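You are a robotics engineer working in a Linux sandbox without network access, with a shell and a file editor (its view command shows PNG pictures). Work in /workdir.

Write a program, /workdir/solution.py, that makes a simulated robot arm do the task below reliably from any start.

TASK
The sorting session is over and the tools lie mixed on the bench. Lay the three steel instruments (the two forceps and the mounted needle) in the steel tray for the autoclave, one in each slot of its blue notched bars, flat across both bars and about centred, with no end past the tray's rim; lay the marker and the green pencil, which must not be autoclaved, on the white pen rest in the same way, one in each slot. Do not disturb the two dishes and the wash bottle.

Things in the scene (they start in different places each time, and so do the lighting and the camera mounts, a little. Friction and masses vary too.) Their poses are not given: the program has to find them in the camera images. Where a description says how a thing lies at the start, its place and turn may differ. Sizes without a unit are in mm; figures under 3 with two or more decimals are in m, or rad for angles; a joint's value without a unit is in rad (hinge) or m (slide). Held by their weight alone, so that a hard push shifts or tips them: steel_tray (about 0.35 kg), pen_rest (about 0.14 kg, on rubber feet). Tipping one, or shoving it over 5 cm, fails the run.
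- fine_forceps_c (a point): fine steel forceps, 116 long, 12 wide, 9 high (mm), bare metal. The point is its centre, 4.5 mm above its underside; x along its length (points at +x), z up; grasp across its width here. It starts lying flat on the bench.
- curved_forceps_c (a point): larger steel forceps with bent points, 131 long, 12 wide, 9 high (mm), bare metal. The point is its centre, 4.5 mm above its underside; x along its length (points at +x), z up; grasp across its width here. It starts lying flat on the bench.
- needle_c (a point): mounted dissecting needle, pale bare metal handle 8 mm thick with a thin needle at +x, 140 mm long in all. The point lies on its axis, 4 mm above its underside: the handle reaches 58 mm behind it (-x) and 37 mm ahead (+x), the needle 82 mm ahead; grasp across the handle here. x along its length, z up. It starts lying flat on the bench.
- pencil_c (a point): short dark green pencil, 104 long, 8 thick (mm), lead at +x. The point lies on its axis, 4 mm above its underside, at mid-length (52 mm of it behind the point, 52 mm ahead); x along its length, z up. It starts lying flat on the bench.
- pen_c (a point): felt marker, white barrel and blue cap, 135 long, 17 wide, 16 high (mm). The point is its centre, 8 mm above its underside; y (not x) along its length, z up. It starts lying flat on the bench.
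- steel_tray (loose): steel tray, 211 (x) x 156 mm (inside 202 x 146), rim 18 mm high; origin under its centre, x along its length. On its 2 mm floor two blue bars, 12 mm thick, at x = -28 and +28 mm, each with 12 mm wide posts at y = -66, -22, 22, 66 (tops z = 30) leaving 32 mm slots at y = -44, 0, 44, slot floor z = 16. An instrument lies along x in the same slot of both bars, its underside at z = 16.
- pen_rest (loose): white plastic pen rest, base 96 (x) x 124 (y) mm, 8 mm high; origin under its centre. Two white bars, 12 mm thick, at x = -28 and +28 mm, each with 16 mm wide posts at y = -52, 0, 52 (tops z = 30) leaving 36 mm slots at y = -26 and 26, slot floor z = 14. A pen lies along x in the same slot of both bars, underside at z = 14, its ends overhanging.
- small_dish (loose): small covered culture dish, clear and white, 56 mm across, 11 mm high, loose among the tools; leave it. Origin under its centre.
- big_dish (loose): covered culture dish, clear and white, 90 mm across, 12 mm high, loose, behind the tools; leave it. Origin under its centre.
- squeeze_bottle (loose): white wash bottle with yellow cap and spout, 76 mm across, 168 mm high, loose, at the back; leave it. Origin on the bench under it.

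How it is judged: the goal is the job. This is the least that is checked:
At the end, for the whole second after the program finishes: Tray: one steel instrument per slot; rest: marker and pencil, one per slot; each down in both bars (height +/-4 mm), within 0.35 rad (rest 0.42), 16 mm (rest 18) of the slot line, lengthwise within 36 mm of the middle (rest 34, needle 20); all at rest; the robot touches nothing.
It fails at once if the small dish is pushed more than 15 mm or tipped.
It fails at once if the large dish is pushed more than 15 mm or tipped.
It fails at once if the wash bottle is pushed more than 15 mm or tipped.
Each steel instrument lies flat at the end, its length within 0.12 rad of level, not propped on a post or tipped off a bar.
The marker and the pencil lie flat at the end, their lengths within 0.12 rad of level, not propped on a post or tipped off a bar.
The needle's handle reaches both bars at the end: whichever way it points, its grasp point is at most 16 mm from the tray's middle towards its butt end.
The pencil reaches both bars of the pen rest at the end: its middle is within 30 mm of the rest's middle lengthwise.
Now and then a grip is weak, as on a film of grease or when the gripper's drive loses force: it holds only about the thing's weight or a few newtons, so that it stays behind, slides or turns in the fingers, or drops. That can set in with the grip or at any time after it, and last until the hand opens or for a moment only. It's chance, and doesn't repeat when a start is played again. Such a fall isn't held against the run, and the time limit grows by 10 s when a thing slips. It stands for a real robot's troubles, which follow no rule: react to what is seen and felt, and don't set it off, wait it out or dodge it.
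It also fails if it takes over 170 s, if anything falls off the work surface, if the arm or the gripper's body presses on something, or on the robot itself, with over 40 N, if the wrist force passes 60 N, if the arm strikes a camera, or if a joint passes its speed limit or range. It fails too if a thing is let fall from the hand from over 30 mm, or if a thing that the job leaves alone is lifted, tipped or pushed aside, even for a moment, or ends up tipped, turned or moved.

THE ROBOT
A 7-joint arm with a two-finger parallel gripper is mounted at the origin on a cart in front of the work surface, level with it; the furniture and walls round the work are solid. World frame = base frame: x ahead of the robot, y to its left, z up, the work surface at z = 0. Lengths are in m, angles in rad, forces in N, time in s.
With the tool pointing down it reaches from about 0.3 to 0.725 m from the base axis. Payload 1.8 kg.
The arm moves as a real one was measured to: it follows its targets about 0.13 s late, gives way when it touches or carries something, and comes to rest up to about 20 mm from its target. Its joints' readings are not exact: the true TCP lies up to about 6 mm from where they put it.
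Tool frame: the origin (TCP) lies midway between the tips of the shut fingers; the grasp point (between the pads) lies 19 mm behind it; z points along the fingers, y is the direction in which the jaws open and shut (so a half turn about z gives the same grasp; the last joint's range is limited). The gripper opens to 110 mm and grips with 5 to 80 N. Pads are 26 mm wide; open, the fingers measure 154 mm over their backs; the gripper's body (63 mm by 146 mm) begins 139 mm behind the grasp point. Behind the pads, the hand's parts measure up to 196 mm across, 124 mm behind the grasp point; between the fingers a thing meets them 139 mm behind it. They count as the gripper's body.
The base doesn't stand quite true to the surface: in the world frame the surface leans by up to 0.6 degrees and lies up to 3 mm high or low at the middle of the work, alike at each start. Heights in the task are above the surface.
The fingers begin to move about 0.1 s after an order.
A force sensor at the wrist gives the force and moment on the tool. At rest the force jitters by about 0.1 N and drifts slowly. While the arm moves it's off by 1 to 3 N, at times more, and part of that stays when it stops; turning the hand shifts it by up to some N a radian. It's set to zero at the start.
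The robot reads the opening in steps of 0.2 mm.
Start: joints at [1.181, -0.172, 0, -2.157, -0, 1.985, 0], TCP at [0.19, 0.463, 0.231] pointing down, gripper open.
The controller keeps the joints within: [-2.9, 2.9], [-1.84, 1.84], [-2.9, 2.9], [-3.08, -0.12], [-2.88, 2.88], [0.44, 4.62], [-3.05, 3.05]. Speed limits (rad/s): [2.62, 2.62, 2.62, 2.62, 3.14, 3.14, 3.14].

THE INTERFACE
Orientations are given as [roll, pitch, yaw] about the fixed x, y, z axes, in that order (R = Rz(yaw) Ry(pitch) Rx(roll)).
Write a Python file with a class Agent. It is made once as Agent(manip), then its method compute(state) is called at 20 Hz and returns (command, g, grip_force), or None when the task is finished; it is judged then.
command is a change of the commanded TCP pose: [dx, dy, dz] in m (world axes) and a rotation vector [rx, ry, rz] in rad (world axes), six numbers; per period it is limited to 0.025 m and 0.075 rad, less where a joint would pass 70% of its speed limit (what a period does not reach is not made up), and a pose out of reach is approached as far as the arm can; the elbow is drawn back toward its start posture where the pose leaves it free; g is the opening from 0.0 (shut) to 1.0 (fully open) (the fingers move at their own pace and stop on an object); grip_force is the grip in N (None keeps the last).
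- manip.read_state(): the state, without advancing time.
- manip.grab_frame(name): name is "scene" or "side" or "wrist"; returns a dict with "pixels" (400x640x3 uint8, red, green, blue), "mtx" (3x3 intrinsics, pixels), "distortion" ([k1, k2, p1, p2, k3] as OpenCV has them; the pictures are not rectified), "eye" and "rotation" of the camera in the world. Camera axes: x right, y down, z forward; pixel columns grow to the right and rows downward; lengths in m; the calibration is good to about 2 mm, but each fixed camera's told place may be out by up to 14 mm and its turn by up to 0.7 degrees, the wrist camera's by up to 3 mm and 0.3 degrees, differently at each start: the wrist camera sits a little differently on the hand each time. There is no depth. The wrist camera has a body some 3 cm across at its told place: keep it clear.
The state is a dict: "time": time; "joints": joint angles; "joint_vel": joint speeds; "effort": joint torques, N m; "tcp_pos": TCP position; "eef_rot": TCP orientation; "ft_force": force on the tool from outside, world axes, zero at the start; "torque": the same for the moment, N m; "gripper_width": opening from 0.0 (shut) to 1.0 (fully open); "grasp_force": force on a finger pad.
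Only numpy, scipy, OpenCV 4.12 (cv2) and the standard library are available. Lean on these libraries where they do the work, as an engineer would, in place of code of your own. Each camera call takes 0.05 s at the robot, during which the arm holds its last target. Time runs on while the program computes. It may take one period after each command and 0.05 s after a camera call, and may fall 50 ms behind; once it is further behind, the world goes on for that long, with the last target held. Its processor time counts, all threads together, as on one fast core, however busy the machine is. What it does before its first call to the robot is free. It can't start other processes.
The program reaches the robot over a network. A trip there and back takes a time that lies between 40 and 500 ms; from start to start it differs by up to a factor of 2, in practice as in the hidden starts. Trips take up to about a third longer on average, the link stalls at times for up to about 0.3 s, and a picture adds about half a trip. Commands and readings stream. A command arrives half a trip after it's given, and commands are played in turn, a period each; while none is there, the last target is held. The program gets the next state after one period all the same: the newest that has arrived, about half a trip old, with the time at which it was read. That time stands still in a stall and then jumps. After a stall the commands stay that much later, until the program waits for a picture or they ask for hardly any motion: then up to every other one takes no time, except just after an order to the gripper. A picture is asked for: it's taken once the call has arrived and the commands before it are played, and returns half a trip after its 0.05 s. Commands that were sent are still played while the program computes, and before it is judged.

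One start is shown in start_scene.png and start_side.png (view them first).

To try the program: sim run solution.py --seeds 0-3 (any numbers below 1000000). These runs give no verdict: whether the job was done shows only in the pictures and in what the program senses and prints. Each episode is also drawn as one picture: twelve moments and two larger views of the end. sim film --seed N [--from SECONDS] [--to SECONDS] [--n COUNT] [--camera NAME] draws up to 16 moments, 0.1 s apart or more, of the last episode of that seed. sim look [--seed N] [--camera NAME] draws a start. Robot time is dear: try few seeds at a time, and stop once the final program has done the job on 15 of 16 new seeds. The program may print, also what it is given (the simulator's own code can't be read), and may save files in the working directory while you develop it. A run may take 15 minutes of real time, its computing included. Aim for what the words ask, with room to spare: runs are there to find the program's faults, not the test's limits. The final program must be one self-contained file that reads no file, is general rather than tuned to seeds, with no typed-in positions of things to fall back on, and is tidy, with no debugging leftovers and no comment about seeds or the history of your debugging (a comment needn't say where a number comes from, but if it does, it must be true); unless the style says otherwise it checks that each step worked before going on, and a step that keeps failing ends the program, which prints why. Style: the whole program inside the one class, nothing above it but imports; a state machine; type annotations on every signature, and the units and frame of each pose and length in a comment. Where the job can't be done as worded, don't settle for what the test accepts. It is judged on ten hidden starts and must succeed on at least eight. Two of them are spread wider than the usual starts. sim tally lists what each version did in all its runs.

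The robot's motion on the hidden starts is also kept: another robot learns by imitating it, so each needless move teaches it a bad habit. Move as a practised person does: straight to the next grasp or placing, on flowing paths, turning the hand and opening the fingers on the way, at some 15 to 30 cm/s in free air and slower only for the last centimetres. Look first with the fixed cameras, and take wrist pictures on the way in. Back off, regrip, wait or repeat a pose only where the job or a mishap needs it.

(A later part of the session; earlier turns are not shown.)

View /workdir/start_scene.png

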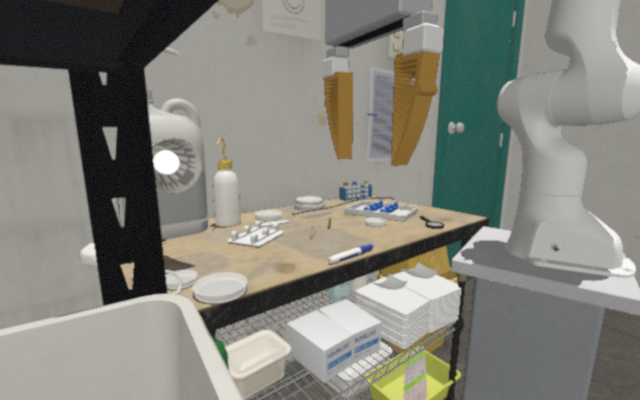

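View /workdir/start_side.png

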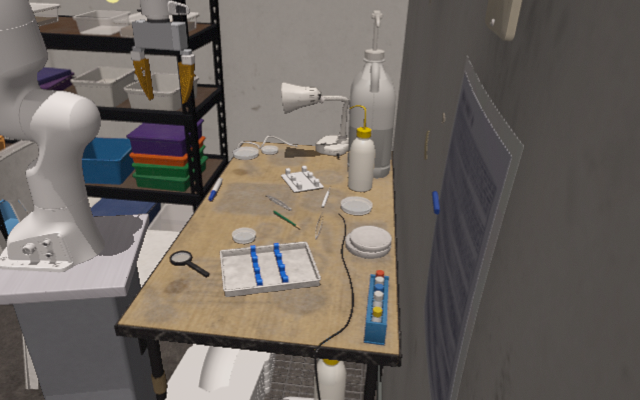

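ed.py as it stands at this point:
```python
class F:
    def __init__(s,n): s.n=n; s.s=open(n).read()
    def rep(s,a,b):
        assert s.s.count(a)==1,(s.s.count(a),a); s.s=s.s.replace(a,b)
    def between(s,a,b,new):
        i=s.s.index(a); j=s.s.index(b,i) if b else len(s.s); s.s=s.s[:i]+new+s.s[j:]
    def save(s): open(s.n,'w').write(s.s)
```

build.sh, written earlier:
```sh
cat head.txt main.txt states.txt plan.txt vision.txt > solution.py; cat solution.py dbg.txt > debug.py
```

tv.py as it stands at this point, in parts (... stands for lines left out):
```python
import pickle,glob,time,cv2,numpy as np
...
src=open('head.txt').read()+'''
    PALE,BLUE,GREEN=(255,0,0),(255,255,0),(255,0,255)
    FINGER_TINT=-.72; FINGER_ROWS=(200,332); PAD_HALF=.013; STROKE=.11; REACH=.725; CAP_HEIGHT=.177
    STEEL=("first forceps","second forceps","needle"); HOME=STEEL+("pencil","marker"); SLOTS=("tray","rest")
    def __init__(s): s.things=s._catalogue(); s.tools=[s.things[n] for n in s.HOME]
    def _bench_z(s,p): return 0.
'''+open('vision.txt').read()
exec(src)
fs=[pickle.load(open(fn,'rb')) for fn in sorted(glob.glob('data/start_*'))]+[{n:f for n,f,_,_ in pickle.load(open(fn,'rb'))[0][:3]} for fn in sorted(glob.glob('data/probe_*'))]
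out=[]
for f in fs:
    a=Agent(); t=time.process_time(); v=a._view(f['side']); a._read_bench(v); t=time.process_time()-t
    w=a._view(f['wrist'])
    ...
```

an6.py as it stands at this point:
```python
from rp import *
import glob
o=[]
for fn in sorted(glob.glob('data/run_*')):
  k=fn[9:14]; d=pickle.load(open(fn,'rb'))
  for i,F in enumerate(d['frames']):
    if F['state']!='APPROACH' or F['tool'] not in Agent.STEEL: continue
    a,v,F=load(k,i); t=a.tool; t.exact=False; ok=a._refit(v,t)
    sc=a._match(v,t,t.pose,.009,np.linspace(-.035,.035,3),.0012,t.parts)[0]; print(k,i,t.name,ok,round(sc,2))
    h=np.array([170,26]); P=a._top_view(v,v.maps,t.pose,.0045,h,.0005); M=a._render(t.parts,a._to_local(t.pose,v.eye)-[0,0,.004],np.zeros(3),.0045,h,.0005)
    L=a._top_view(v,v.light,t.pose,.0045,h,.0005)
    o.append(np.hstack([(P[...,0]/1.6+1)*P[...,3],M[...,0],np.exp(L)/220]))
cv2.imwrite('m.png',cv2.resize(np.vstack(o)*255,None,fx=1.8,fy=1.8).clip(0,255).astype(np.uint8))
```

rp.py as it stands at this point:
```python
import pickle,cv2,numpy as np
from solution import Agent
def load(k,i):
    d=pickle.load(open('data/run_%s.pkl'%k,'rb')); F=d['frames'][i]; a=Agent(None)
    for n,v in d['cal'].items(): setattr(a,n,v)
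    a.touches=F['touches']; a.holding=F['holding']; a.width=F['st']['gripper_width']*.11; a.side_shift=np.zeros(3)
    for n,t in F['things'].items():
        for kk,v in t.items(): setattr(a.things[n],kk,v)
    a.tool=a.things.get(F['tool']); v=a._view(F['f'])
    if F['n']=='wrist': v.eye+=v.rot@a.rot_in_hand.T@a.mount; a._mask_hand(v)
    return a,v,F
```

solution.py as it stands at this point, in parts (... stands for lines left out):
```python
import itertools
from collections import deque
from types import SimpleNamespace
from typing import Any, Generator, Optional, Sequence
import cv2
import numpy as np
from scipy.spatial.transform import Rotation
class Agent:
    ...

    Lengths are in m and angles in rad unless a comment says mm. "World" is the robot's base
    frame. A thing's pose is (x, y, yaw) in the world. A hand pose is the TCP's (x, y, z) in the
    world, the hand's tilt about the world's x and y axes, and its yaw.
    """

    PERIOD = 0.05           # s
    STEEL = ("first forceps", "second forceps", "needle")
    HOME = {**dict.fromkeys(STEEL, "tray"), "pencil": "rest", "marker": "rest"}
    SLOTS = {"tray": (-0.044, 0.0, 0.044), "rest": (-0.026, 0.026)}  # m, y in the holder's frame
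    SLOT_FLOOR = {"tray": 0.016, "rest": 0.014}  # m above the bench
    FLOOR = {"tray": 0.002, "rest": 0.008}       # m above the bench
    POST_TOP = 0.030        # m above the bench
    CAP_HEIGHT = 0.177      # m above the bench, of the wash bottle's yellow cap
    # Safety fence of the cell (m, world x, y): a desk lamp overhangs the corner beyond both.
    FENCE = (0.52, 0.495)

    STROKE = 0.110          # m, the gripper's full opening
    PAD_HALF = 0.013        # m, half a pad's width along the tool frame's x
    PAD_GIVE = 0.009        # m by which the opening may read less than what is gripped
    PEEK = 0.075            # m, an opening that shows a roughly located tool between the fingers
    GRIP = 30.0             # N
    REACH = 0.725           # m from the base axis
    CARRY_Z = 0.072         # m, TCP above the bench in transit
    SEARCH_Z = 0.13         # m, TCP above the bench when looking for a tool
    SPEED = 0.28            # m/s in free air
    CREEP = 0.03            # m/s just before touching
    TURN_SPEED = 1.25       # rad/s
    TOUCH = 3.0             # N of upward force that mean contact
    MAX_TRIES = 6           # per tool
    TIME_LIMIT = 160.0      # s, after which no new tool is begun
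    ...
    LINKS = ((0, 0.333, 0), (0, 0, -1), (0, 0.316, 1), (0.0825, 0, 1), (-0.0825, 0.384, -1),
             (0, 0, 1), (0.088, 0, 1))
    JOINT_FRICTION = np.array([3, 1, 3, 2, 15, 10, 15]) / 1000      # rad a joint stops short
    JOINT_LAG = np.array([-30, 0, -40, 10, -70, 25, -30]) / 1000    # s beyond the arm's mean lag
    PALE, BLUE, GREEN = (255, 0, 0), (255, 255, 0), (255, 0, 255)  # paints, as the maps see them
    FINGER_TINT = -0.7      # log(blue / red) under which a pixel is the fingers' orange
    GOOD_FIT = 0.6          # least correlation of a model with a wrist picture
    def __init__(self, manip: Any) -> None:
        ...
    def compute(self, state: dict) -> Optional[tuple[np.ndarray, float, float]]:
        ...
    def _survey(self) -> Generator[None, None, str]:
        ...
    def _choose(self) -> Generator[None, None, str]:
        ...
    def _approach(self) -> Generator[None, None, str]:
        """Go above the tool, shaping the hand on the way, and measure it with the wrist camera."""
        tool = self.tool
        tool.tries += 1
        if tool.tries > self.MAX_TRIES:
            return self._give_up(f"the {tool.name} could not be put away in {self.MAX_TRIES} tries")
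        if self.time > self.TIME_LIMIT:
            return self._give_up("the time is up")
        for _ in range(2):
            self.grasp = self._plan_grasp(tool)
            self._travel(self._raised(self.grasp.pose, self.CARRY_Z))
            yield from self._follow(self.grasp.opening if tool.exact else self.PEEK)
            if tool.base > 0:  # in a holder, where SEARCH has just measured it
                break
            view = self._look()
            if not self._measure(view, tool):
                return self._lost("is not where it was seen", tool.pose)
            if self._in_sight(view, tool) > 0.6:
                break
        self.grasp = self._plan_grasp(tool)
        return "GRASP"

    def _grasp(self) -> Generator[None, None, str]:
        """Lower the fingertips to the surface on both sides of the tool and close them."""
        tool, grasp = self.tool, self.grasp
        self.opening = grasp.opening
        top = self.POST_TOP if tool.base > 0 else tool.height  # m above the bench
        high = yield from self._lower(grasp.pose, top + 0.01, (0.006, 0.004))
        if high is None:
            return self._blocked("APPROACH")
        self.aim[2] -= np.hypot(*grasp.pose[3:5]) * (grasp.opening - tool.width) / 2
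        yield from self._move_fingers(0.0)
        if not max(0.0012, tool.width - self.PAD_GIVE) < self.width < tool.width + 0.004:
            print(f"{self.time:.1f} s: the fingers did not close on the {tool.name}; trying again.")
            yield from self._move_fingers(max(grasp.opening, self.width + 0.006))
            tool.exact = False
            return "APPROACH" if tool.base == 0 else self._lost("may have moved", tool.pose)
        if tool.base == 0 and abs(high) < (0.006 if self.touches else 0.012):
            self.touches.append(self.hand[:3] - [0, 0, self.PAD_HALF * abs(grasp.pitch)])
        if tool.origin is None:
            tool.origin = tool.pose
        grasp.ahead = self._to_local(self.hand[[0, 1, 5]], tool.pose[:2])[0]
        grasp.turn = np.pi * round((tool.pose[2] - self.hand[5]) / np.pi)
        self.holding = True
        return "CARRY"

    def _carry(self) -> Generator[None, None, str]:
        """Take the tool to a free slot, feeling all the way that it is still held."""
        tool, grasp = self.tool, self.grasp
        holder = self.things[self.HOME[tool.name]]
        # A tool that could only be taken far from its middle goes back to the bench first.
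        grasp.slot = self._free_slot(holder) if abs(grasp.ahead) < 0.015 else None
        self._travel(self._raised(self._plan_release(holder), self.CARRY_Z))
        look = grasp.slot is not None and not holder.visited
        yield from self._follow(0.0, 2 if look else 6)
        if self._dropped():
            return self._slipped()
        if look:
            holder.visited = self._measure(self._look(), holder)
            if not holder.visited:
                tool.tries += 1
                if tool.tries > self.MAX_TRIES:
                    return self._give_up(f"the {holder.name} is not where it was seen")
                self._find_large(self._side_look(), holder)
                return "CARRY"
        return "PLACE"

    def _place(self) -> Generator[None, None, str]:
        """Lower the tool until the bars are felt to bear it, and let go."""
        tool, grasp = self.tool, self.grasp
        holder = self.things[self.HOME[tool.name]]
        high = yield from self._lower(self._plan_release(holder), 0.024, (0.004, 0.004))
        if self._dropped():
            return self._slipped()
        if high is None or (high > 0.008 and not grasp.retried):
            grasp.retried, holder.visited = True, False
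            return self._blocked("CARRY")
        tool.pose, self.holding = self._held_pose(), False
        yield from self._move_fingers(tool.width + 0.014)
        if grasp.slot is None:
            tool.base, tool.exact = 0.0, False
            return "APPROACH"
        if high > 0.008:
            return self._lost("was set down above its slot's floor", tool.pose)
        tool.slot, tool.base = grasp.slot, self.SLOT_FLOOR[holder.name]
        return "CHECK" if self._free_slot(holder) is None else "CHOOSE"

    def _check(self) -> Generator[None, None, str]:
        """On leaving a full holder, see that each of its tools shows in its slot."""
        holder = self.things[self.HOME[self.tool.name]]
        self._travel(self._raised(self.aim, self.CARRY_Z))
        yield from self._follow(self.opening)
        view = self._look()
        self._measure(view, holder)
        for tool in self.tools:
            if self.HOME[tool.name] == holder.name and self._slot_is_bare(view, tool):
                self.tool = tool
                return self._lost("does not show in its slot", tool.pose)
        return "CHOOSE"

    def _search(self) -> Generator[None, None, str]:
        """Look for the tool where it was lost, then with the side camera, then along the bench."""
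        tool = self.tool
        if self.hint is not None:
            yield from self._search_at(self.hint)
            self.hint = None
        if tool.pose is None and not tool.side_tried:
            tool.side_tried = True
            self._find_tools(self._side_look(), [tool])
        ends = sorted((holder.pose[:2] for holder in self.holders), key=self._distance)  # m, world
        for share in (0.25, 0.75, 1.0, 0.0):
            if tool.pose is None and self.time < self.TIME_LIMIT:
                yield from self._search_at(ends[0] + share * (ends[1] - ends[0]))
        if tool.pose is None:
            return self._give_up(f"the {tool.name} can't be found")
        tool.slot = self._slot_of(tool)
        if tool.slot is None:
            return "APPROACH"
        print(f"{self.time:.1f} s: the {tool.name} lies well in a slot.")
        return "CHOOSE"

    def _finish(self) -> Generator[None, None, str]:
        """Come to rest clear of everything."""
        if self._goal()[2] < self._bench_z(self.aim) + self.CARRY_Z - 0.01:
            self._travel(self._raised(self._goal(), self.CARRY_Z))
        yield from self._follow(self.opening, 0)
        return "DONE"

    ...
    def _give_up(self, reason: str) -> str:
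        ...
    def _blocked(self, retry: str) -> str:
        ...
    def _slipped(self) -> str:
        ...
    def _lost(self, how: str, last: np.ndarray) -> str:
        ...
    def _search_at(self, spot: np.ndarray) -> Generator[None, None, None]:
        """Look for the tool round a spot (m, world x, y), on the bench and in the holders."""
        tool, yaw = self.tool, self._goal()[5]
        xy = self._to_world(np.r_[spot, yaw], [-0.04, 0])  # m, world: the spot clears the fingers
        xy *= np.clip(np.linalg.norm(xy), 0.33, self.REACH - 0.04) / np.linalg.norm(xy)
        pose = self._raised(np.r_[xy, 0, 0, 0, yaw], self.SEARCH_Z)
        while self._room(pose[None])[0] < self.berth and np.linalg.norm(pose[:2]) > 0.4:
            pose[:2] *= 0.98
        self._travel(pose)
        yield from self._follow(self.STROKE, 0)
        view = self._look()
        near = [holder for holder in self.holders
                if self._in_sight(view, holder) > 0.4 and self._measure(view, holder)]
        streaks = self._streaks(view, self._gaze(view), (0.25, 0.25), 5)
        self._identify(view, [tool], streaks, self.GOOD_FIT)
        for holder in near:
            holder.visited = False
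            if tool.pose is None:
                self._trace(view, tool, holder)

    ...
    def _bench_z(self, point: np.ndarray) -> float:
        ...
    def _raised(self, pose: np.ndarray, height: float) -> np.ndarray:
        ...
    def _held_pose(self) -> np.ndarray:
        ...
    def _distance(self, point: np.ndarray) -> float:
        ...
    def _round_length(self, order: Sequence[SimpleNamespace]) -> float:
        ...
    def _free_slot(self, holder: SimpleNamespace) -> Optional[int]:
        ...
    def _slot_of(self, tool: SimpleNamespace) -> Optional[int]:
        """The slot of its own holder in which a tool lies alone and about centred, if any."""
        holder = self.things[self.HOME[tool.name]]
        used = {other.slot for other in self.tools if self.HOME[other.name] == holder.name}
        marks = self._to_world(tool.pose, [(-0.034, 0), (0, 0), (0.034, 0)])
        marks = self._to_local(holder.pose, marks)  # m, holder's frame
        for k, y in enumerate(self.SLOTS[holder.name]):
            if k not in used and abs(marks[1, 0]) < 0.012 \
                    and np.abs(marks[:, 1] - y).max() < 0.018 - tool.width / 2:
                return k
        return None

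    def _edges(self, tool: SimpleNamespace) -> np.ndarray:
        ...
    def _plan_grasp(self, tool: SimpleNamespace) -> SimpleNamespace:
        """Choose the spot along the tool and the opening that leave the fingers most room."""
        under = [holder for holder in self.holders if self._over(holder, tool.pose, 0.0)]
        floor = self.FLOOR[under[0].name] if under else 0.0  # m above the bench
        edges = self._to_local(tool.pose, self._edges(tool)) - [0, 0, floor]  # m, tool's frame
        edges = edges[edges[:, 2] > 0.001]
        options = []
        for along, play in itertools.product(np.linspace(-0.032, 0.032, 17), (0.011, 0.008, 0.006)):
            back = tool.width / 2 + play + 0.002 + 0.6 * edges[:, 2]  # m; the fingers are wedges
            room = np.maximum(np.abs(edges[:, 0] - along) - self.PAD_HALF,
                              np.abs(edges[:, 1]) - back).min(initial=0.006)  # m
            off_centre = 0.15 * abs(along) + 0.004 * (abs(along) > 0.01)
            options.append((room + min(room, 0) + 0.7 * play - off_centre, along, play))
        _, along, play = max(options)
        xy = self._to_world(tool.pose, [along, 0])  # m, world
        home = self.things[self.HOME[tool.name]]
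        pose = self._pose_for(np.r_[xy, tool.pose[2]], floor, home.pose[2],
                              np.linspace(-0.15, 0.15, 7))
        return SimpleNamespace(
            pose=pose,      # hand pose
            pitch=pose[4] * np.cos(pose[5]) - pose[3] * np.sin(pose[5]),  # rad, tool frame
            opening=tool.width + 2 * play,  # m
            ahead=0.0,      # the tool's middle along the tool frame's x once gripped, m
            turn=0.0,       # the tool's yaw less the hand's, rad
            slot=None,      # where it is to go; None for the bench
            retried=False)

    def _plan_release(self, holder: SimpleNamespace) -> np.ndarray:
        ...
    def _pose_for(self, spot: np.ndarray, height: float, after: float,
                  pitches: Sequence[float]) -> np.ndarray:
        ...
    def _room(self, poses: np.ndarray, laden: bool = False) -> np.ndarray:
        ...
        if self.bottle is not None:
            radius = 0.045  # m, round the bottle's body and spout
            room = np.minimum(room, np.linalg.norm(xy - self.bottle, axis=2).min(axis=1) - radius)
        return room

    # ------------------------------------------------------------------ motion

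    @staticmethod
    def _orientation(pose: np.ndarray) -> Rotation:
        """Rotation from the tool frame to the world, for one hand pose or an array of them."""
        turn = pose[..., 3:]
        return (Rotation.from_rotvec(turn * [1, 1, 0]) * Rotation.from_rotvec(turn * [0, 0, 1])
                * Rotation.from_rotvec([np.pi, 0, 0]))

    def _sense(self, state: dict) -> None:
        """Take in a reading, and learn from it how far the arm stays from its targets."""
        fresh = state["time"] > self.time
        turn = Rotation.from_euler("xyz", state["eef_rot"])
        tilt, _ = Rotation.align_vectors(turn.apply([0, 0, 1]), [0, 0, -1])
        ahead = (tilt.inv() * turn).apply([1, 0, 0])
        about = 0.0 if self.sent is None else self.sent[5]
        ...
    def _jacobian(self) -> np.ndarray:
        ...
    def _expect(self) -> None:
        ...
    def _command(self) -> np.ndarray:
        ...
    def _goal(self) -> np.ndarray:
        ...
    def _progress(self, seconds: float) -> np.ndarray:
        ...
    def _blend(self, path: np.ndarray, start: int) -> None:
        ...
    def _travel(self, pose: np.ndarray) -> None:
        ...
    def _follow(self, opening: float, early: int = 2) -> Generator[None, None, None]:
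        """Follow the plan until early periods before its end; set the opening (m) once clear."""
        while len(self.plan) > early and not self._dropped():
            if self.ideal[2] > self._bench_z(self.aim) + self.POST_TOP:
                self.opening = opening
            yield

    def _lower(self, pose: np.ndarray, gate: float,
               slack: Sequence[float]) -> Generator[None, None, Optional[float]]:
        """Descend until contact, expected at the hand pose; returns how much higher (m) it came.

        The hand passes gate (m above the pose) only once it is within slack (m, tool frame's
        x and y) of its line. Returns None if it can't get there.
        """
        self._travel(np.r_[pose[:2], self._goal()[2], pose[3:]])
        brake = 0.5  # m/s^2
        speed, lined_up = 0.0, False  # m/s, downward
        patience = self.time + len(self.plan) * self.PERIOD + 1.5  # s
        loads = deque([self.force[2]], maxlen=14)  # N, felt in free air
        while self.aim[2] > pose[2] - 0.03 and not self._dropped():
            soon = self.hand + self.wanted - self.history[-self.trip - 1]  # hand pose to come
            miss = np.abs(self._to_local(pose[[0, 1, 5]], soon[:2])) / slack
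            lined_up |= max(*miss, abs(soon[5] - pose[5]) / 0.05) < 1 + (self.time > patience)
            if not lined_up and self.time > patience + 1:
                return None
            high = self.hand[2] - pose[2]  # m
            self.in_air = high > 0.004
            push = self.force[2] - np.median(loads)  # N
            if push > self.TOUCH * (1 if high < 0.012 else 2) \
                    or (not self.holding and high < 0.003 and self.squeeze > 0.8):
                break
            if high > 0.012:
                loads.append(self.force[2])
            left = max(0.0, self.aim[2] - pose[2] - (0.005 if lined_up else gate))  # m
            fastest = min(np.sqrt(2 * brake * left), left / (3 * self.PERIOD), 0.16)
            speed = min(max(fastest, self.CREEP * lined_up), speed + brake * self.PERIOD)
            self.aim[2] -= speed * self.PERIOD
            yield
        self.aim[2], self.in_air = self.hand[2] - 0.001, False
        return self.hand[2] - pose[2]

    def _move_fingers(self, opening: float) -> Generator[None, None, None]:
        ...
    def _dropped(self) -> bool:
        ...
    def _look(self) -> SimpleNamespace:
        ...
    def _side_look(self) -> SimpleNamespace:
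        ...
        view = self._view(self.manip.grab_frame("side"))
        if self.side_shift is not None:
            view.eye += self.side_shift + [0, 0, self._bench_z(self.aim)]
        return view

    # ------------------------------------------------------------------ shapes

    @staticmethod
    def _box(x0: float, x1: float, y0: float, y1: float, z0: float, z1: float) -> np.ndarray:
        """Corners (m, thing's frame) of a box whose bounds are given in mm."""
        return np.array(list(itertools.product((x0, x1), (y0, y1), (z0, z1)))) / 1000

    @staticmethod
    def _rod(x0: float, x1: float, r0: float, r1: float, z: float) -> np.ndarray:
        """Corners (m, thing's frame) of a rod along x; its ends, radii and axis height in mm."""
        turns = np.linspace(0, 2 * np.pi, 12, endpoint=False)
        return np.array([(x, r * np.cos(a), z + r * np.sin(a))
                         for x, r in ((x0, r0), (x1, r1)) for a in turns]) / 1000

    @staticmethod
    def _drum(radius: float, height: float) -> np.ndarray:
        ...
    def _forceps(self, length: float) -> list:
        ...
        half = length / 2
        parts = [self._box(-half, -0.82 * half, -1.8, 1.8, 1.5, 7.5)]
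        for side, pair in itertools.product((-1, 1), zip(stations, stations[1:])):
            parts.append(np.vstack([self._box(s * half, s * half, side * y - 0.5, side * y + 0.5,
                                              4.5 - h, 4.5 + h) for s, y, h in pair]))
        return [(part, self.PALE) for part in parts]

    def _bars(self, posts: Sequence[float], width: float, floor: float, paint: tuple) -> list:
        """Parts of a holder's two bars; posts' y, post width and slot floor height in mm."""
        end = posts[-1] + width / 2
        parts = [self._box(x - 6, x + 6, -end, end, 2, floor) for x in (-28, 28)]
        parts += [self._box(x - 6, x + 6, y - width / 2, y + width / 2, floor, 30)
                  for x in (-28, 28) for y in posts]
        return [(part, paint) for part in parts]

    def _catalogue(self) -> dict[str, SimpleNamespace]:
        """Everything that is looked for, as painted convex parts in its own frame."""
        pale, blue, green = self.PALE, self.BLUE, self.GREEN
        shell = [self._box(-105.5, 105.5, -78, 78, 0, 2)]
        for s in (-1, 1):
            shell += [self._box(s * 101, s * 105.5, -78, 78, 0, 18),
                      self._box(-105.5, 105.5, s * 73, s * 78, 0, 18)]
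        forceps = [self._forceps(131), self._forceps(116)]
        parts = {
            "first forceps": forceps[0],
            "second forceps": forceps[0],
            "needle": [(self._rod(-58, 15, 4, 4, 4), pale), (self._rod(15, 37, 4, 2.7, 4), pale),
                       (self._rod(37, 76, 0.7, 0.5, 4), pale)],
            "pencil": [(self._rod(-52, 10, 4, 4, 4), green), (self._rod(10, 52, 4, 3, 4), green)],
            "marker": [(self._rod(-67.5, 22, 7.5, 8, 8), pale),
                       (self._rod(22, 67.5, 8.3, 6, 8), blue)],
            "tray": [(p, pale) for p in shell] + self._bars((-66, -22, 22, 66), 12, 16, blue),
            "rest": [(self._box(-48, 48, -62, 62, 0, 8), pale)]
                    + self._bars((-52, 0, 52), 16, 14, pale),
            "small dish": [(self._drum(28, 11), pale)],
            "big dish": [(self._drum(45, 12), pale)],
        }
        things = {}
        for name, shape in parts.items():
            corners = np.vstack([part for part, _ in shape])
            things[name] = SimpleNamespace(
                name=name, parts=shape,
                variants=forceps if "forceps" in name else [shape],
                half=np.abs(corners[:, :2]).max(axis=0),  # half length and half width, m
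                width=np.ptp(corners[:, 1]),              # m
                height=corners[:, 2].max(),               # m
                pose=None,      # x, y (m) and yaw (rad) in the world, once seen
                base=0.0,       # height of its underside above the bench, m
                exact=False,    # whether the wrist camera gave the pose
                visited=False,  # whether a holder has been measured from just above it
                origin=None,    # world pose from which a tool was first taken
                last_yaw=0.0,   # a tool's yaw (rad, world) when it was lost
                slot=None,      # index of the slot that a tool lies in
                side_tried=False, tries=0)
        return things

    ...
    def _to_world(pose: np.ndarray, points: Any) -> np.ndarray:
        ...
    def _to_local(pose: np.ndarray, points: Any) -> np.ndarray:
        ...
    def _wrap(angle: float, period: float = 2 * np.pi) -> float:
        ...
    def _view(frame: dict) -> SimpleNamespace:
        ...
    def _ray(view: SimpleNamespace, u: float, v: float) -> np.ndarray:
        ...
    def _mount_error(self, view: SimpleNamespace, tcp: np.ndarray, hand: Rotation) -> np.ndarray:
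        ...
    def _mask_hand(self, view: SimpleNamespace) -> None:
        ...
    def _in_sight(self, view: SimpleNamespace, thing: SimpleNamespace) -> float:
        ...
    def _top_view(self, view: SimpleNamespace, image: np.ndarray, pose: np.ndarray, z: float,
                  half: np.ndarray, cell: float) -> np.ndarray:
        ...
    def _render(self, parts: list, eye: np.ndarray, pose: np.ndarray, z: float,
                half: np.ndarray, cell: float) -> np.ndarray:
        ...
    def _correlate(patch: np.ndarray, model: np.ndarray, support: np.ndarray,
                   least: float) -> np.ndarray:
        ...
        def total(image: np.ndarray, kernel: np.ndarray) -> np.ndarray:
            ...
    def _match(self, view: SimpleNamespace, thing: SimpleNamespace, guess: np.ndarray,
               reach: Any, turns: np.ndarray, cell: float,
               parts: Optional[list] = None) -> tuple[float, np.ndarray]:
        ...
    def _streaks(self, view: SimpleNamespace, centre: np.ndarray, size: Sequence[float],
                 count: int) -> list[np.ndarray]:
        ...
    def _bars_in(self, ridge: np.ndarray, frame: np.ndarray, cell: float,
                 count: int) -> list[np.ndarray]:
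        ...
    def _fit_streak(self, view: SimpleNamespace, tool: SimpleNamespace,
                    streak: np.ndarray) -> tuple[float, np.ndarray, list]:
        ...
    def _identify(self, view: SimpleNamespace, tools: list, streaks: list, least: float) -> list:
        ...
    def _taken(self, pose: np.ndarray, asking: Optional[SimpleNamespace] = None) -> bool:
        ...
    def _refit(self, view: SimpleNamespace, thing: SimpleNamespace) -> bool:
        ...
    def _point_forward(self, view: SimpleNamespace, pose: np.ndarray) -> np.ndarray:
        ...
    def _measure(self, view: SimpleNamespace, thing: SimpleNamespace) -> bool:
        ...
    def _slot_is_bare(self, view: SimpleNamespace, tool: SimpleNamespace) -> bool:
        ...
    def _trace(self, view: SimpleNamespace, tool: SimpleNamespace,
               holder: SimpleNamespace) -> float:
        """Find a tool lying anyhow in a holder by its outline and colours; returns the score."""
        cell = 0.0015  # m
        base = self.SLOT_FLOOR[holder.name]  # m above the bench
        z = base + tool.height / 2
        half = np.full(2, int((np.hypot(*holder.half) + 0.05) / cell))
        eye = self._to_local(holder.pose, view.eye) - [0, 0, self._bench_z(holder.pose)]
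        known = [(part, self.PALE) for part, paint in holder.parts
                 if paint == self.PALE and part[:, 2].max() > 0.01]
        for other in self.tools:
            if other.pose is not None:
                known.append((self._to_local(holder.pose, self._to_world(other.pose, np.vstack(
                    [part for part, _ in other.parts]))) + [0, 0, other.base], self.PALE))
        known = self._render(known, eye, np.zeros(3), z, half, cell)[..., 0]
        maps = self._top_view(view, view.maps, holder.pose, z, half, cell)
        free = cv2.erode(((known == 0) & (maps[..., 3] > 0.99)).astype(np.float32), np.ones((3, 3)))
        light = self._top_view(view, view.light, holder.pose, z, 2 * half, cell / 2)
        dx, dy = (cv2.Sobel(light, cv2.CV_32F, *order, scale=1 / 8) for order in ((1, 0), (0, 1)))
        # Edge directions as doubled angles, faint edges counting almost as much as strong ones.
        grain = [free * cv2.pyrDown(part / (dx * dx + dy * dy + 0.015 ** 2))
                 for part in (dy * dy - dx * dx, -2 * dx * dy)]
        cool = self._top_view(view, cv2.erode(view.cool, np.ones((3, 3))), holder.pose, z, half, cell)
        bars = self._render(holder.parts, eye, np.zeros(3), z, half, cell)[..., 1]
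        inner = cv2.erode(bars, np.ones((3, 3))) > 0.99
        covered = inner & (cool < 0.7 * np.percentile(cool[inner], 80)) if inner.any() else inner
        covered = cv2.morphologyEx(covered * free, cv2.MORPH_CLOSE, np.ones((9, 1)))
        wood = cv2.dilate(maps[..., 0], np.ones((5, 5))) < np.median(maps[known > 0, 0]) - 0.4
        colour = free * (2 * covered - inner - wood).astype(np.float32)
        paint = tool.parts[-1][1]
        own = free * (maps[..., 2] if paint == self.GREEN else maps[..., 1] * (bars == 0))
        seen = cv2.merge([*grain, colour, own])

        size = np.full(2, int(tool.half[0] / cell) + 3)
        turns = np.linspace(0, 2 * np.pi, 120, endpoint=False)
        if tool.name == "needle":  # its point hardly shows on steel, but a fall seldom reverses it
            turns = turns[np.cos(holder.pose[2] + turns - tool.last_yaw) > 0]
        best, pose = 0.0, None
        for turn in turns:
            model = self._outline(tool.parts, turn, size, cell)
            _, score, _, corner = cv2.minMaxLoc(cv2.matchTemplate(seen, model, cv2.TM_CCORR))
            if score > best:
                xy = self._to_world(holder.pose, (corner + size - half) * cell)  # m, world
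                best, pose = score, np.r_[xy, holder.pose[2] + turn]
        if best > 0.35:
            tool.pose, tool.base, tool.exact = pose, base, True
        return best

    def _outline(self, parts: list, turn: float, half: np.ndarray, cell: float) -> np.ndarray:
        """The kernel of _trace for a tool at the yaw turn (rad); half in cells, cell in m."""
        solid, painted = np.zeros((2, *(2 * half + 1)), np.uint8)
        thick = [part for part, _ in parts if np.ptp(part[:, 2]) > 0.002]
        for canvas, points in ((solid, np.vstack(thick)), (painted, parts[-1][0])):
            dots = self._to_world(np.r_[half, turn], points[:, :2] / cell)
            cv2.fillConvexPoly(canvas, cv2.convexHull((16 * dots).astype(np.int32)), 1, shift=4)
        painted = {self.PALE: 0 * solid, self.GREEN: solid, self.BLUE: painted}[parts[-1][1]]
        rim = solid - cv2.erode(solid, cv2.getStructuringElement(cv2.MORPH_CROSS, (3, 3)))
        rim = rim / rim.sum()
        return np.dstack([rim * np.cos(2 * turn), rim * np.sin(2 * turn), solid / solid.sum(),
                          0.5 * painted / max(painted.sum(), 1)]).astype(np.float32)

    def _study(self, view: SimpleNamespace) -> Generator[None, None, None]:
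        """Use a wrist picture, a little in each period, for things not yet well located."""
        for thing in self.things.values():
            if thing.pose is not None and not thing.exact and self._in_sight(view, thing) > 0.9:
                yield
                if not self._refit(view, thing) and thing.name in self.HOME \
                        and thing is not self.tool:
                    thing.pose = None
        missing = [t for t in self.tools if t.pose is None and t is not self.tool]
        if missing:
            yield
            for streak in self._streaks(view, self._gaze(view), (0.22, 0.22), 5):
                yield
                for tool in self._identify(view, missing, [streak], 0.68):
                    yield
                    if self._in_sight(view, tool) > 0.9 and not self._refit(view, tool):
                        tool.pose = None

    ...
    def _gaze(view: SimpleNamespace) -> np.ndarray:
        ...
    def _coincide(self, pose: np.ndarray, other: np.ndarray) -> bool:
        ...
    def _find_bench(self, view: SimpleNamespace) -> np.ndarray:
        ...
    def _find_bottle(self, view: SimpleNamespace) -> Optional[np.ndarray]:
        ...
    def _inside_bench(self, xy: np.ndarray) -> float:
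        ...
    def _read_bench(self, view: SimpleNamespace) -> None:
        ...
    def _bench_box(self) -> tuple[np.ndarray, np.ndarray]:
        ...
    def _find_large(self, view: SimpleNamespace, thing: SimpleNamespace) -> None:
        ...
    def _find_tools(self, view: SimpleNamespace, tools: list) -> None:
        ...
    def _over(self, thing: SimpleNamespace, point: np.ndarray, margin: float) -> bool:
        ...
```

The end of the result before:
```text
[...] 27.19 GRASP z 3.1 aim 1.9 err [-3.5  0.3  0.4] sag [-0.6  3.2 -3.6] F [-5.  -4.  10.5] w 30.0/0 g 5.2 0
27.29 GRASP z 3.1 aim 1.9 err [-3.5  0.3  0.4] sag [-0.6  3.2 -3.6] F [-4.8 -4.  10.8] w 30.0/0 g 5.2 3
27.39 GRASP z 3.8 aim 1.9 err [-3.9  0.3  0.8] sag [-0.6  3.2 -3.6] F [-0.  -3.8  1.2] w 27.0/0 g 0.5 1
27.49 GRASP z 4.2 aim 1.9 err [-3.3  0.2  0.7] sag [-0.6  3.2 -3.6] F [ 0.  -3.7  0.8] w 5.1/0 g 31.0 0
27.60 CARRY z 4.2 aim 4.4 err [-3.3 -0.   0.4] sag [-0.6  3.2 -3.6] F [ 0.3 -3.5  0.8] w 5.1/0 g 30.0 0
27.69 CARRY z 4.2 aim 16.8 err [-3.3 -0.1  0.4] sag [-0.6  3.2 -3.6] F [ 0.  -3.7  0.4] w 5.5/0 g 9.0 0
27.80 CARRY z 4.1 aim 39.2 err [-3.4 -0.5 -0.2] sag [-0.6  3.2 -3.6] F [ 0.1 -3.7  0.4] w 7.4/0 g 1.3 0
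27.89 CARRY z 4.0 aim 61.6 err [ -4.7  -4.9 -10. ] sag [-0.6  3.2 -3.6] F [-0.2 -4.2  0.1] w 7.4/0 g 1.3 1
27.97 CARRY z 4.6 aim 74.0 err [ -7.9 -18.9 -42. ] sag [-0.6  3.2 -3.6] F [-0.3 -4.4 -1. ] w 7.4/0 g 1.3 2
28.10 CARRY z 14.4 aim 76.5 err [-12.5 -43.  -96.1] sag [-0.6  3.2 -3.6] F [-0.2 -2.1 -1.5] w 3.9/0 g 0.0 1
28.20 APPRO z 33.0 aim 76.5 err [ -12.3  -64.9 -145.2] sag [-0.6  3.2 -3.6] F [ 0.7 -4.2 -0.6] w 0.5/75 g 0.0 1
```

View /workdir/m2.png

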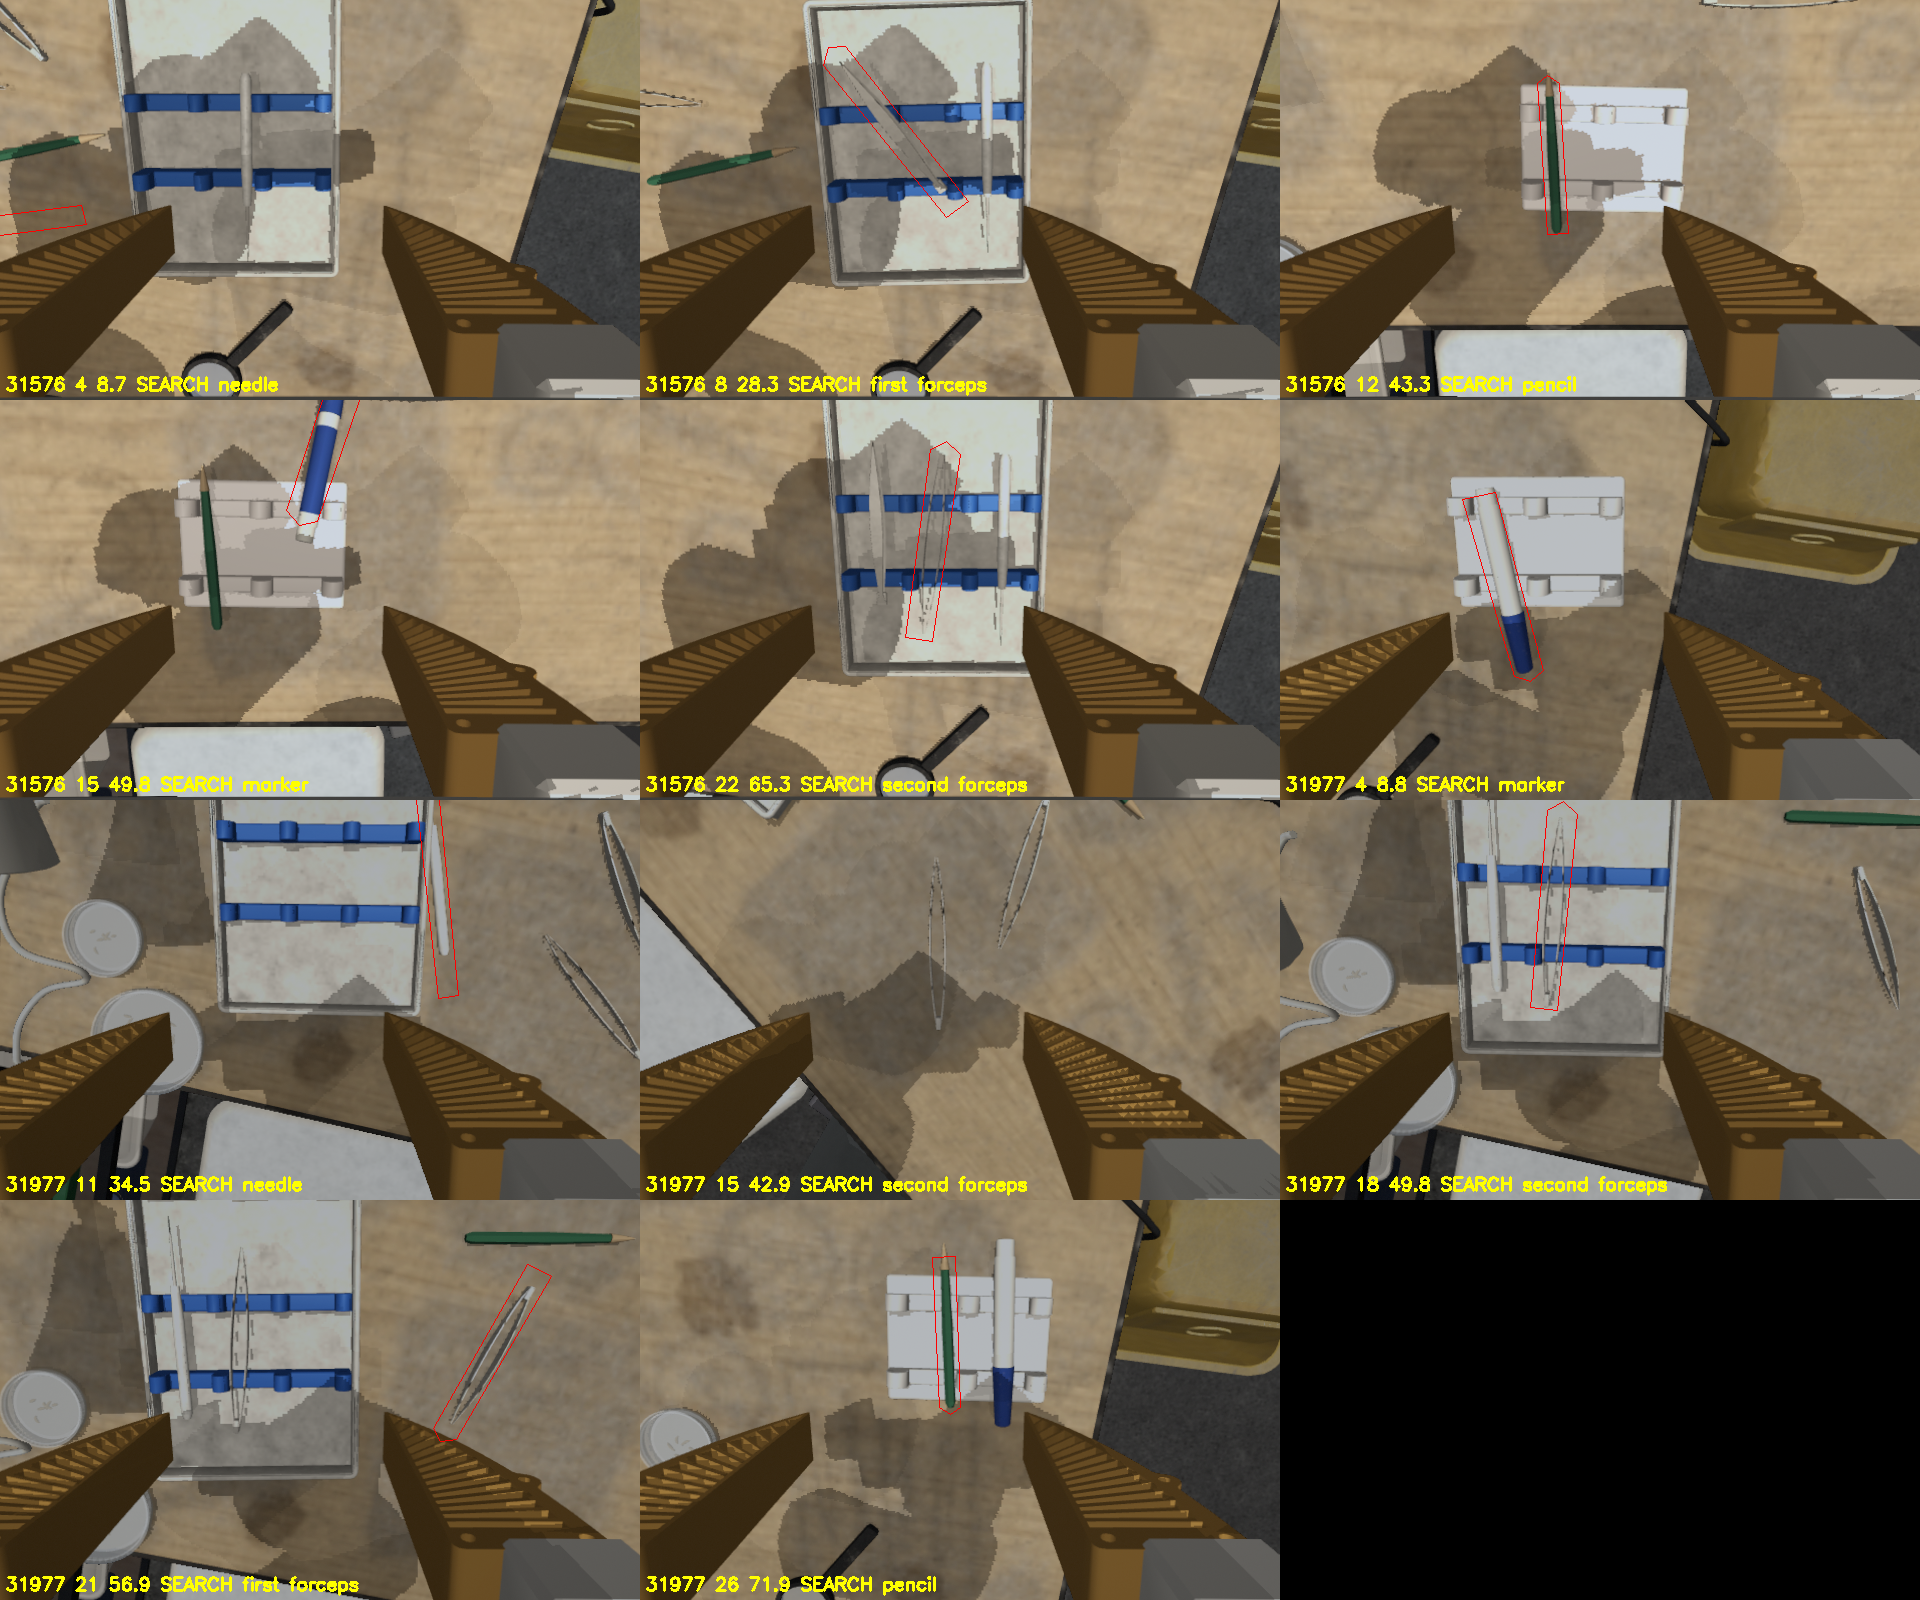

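```bash
cd /workdir; python3 - <<'E'
from ed import F
f=F('vision.txt')
f.rep('''            "marker": [(self._rod(-67.5, 22, 7.5, 8, 8), pale),
                       (self._rod(22, 67.5, 8.3, 6, 8), blue)],
''','''            "marker": markers[0],
''')
f.rep('''        parts = {
''','''        # The marker's barrel has a blue label, of which more or less shows as it rolls.
        markers = [[(self._rod(-67.5, 22, 7.5, 8, 8), pale),
                    (self._rod(-50, 10, 7.5, 8, 8), (255, label, 0)),
                    (self._rod(22, 67.5, 8.3, 6, 8), blue)] for label in (0, 110, 230)]
        variants = {"first forceps": forceps, "second forceps": forceps, "marker": markers}
        parts = {
''')
f.rep('variants=forceps if "forceps" in name else [shape],','variants=variants.get(name, [shape]),     # the looks that it may have')
f.rep('''    def _bars(''','''    @staticmethod
    def _rolled(parts: list) -> list:
        """The parts after a quarter turn about their length."""
        corners = np.vstack([part for part, _ in parts])  # m, thing's frame
        shift = [0, corners[:, 2].max() / 2, corners[:, 1].min()]
        return [(part[:, [0, 2, 1]] - shift, paint) for part, paint in parts]

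    def _bars(''')
f.between("        solid, painted = np.zeros","    def _study",'''        def footprint(corners: np.ndarray) -> np.ndarray:
            dots = 16 * self._to_world(np.r_[half, turn], corners[:, :2] / cell)
            return cv2.fillConvexPoly(np.zeros(2 * half + 1), cv2.convexHull(dots.astype(np.int32)),
                                      1, shift=4)

        solid = footprint(np.vstack([part for part, _ in parts
                                     if np.ptp(part[:, 1:], axis=0).max() > 0.002]))
        rim = solid - cv2.erode(solid, cv2.getStructuringElement(cv2.MORPH_CROSS, (3, 3)))
        rim, solid = rim / rim.sum(), solid / solid.sum()
        painted = solid * (parts[-1][1] == self.GREEN)
        if parts[-1][1] == self.BLUE:
            label, cap = (footprint(part) for part, _ in parts[-2:])
            painted = (cap + 0.6 * label) / cap.sum()
        return np.dstack([rim * np.cos(2 * turn), rim * np.sin(2 * turn), solid,
                          0.5 * painted]).astype(np.float32)

''')
f.save()
f=F('states.txt')
f.rep('''            if not self._measure(view, tool):
                return self._lost("is not where it was seen", tool.pose)
            if self._in_sight(view, tool) > 0.6:
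                break
''','''            if self._measure(view, tool) and self._in_sight(view, tool) > 0.6:
                break
            tool.exact = False
        else:
            return self._lost("is not where it was seen", tool.pose)
''')
f.rep("        if tool.base == 0 and abs(high)","        if grasp.floor == tool.base == 0 and abs(high)")
f.rep('''            tool.origin = tool.pose
''','''            tool.origin = tool.pose
            if "forceps" in tool.name:  # should they fall, they may land on their side
                tool.variants = [tool.parts, self._rolled(tool.parts)]
''')
f.rep("holder.visited = self._measure(self._look(), holder)","holder.visited = any(self._measure(self._look(), holder) for _ in range(2))")
f.rep("(high > 0.008 and not grasp.retried)","high > (0.022 if grasp.retried else 0.008)")
f.rep('''        tool.slot, tool.base = grasp.slot, self.SLOT_FLOOR[holder.name]
        return "CHECK" if self._free_slot(holder) is None else "CHOOSE"
''','''        tool.slot, tool.base = grasp.slot, self.SLOT_FLOOR[holder.name]
        return "CHECK"
''')
f.rep('''        self._travel(self._raised(self.aim, self.CARRY_Z))
        yield from self._follow(self.opening)
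''','''        if self._free_slot(holder) is not None:
            return "CHOOSE"
        yield from self._rise()
''')
f.rep('''lies well in a slot.")
        return "CHOOSE"''','''lies well in a slot.")
        return "CHECK"''')
f.between('        if self._goal()[2] < self._bench_z(self.aim) + self.CARRY_Z','        return "DONE"','        yield from self._rise()\n')
f.rep('''        tool = self.tool
        if self.hint is not None:
            yield from self._search_at(self.hint)
            self.hint = None
''','''        tool, spot, self.hint = self.tool, self.hint, None
        tool.searches += 1
        if tool.searches > self.MAX_TRIES:
            return self._give_up(f"the {tool.name} keeps getting lost")
        if spot is not None:
            yield from self._search_at(spot)
            if tool.base > 0 and np.linalg.norm(tool.pose[:2] - spot) > 0.05:
                # Its height in a holder is unsure, so it must be seen from straight above.
                spot, tool.pose, tool.base, tool.exact = tool.pose[:2], None, 0.0, False
                yield from self._search_at(spot)
''')
f.rep('''            if tool.pose is None:
                self._trace''','''            if tool.pose is None or any(self._over(holder, point, -0.005) for point in
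                                        self._to_world(tool.pose, [(-0.045, 0), (0.045, 0)])):
                self._trace''')
f.save()
f=F('vision.txt'); f.rep("side_tried=False, tries=0)","side_tried=False, tries=0, searches=0)"); f.rep("np.hypot(*holder.half) + 0.05)","holder.half.max() + 0.1)"); f.save()
f=F('main.txt'); f.rep("    SLOT_FLOOR",'    SLOT_HALF = {"tray": 0.016, "rest": 0.018}   # m, half a slot\'s width\n    SLOT_FLOOR'); f.save()
f=F('plan.txt')
f.rep("< 0.018 - tool.width / 2","< leeway")
f.rep("        for k, y in enumerate(self.SLOTS[holder.name]):","        leeway = self.SLOT_HALF[holder.name] - tool.width / 2 + 0.002  # m\n        for k, y in enumerate(self.SLOTS[holder.name]):")
f.between("        for along, play in","        home = self.things",'''        plays = np.array([(11, 11), (8, 8), (6, 6), (4, 9), (9, 4)]) / 1000  # m, right and left
        for along, (right, left) in itertools.product(np.linspace(-0.032, 0.032, 17), plays):
            play = np.where(edges[:, 1] > 0, left, right)
            back = tool.width / 2 + play + 0.002 + 0.6 * edges[:, 2]  # m; the fingers are wedges
            room = np.maximum(np.abs(edges[:, 0] - along) - self.PAD_HALF,
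                              np.abs(edges[:, 1]) - back).min(initial=0.006)  # m
            off_centre = 0.15 * abs(along) + 0.004 * (abs(along) > 0.01)
            merit = room + min(room, 0) + 0.7 * min(right, left) - off_centre
            options.append((merit, along, right, left))
        _, along, right, left = max(options)
        xy = self._to_world(tool.pose, [along, (left - right) / 2])  # m, world
''')
f.rep("            opening=tool.width + 2 * play,  # m\n","            opening=tool.width + right + left,         # m\n            slack=min(0.004, 0.5 * min(right, left)),  # m that the hand may be off to the side\n            floor=floor,    # m above the bench\n")
f.rep('''    def _lower(''','''    def _rise(self) -> Generator[None, None, None]:
        """Go straight up to the carrying height, if below it."""
        above = self._raised(self._goal(), self.CARRY_Z)
        if self._goal()[2] < above[2] - 0.01:
            self._travel(above)
        yield from self._follow(self.opening, 0)

    def _lower(''')
f.save()
f=F('states.txt'); f.rep("(0.006, 0.004))","(0.006, grasp.slack))"); f.save()
E
sh build.sh; cat > rec.py <<'E'
from rp import *
import glob
n=m=0
for fn in sorted(glob.glob('data/run_*')):
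  k=fn[9:14]; d=pickle.load(open(fn,'rb'))
  for i,F in enumerate(d['frames']):
    if F['n']!='wrist' or i<3 or F['holding']: continue
    a,v,F=load(k,i); S=a._streaks(v,a._gaze(v),(.25,.25),5)
    for t in a.tools:
      p=t.pose
      if (k,i,t.name)==('31977',15,'second forceps'): t.pose=p=d['frames'][17]['things'][t.name]['pose']
      if p is None or t.slot is not None: continue
      sight=a._in_sight(v,t); t.pose=None; a._identify(v,[t],S,a.GOOD_FIT)
      if t.pose is not None and np.linalg.norm((t.pose-p)[:2])>.035: print('FALSE',k,i,t.name,t.pose,p)
      if sight>.9:
        n+=1
        if t.pose is None: m+=1; print('miss',k,i,t.name,[a._coincide(s,p) for s in S])
      t.pose=p
print(n,m)
E
python3 rec.py; cat > plot.py <<'E'
import pickle,sys,cv2,numpy as np
o=[]
for k in sys.argv[1:]:
    L=pickle.load(open('data/run_%s.pkl'%k,'rb'))['log']; t,i=np.unique([l['st']['time'] for l in L],return_index=True); P=np.array([L[j]['st']['tcp_pos'] for j in i]); Fz=np.array([L[j]['st']['ft_force'][2] for j in i]); g=np.array([L[j]['st']['grasp_force'] for j in i])
    v=np.r_[0,np.linalg.norm(np.diff(P,axis=0),axis=1)/np.diff(t)]; im=np.full((300,1900,3),255,np.uint8)
    for y in (0,.1,.2,.3): cv2.line(im,(0,int(260-y*700)),(1900,int(260-y*700)),(210,210,210))
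    for y,c in ((v*700,(0,0,255)),(P[:,2]*1400,(255,0,0)),(Fz*7,(0,150,0)),(g,(0,0,0))): cv2.polylines(im,[np.c_[t*45,260-y].astype(np.int32)],False,c)
    o.append(im)
cv2.imwrite('m3.png',np.vstack(o))
E
python3 plot.py 79932 65634 36534
```

View /workdir/m3.png

```text
FALSE 14365 5 second forceps [ 0.64614881 -0.12443228  4.72322974] [0.6543849  0.24767699 1.10719755]
FALSE 31977 8 first forceps [ 6.62585112e-01 -4.10915015e-03  4.39058959e+00] [0.52849239 0.18280611 3.52374696]
FALSE 31977 8 second forceps [ 6.62515477e-01 -4.31517519e-03  4.39058959e+00] [0.44424862 0.19719548 0.67481721]
miss 31977 15 second forceps [np.False_, np.False_, np.False_, np.False_, np.True_, np.True_, np.False_]
miss 31977 17 first forceps [np.False_, np.False_, np.False_, np.True_, np.False_, np.False_, np.False_]
miss 31977 22 first forceps [np.False_, np.False_, np.False_, np.False_, np.True_, np.False_, np.False_]
miss 65634 10 second forceps [np.False_, np.False_, np.False_, np.True_, np.False_, np.True_, np.False_, np.False_, np.False_]
miss 79932 8 first forceps [np.False_, np.False_, np.False_, np.False_, np.False_]
51 5
```

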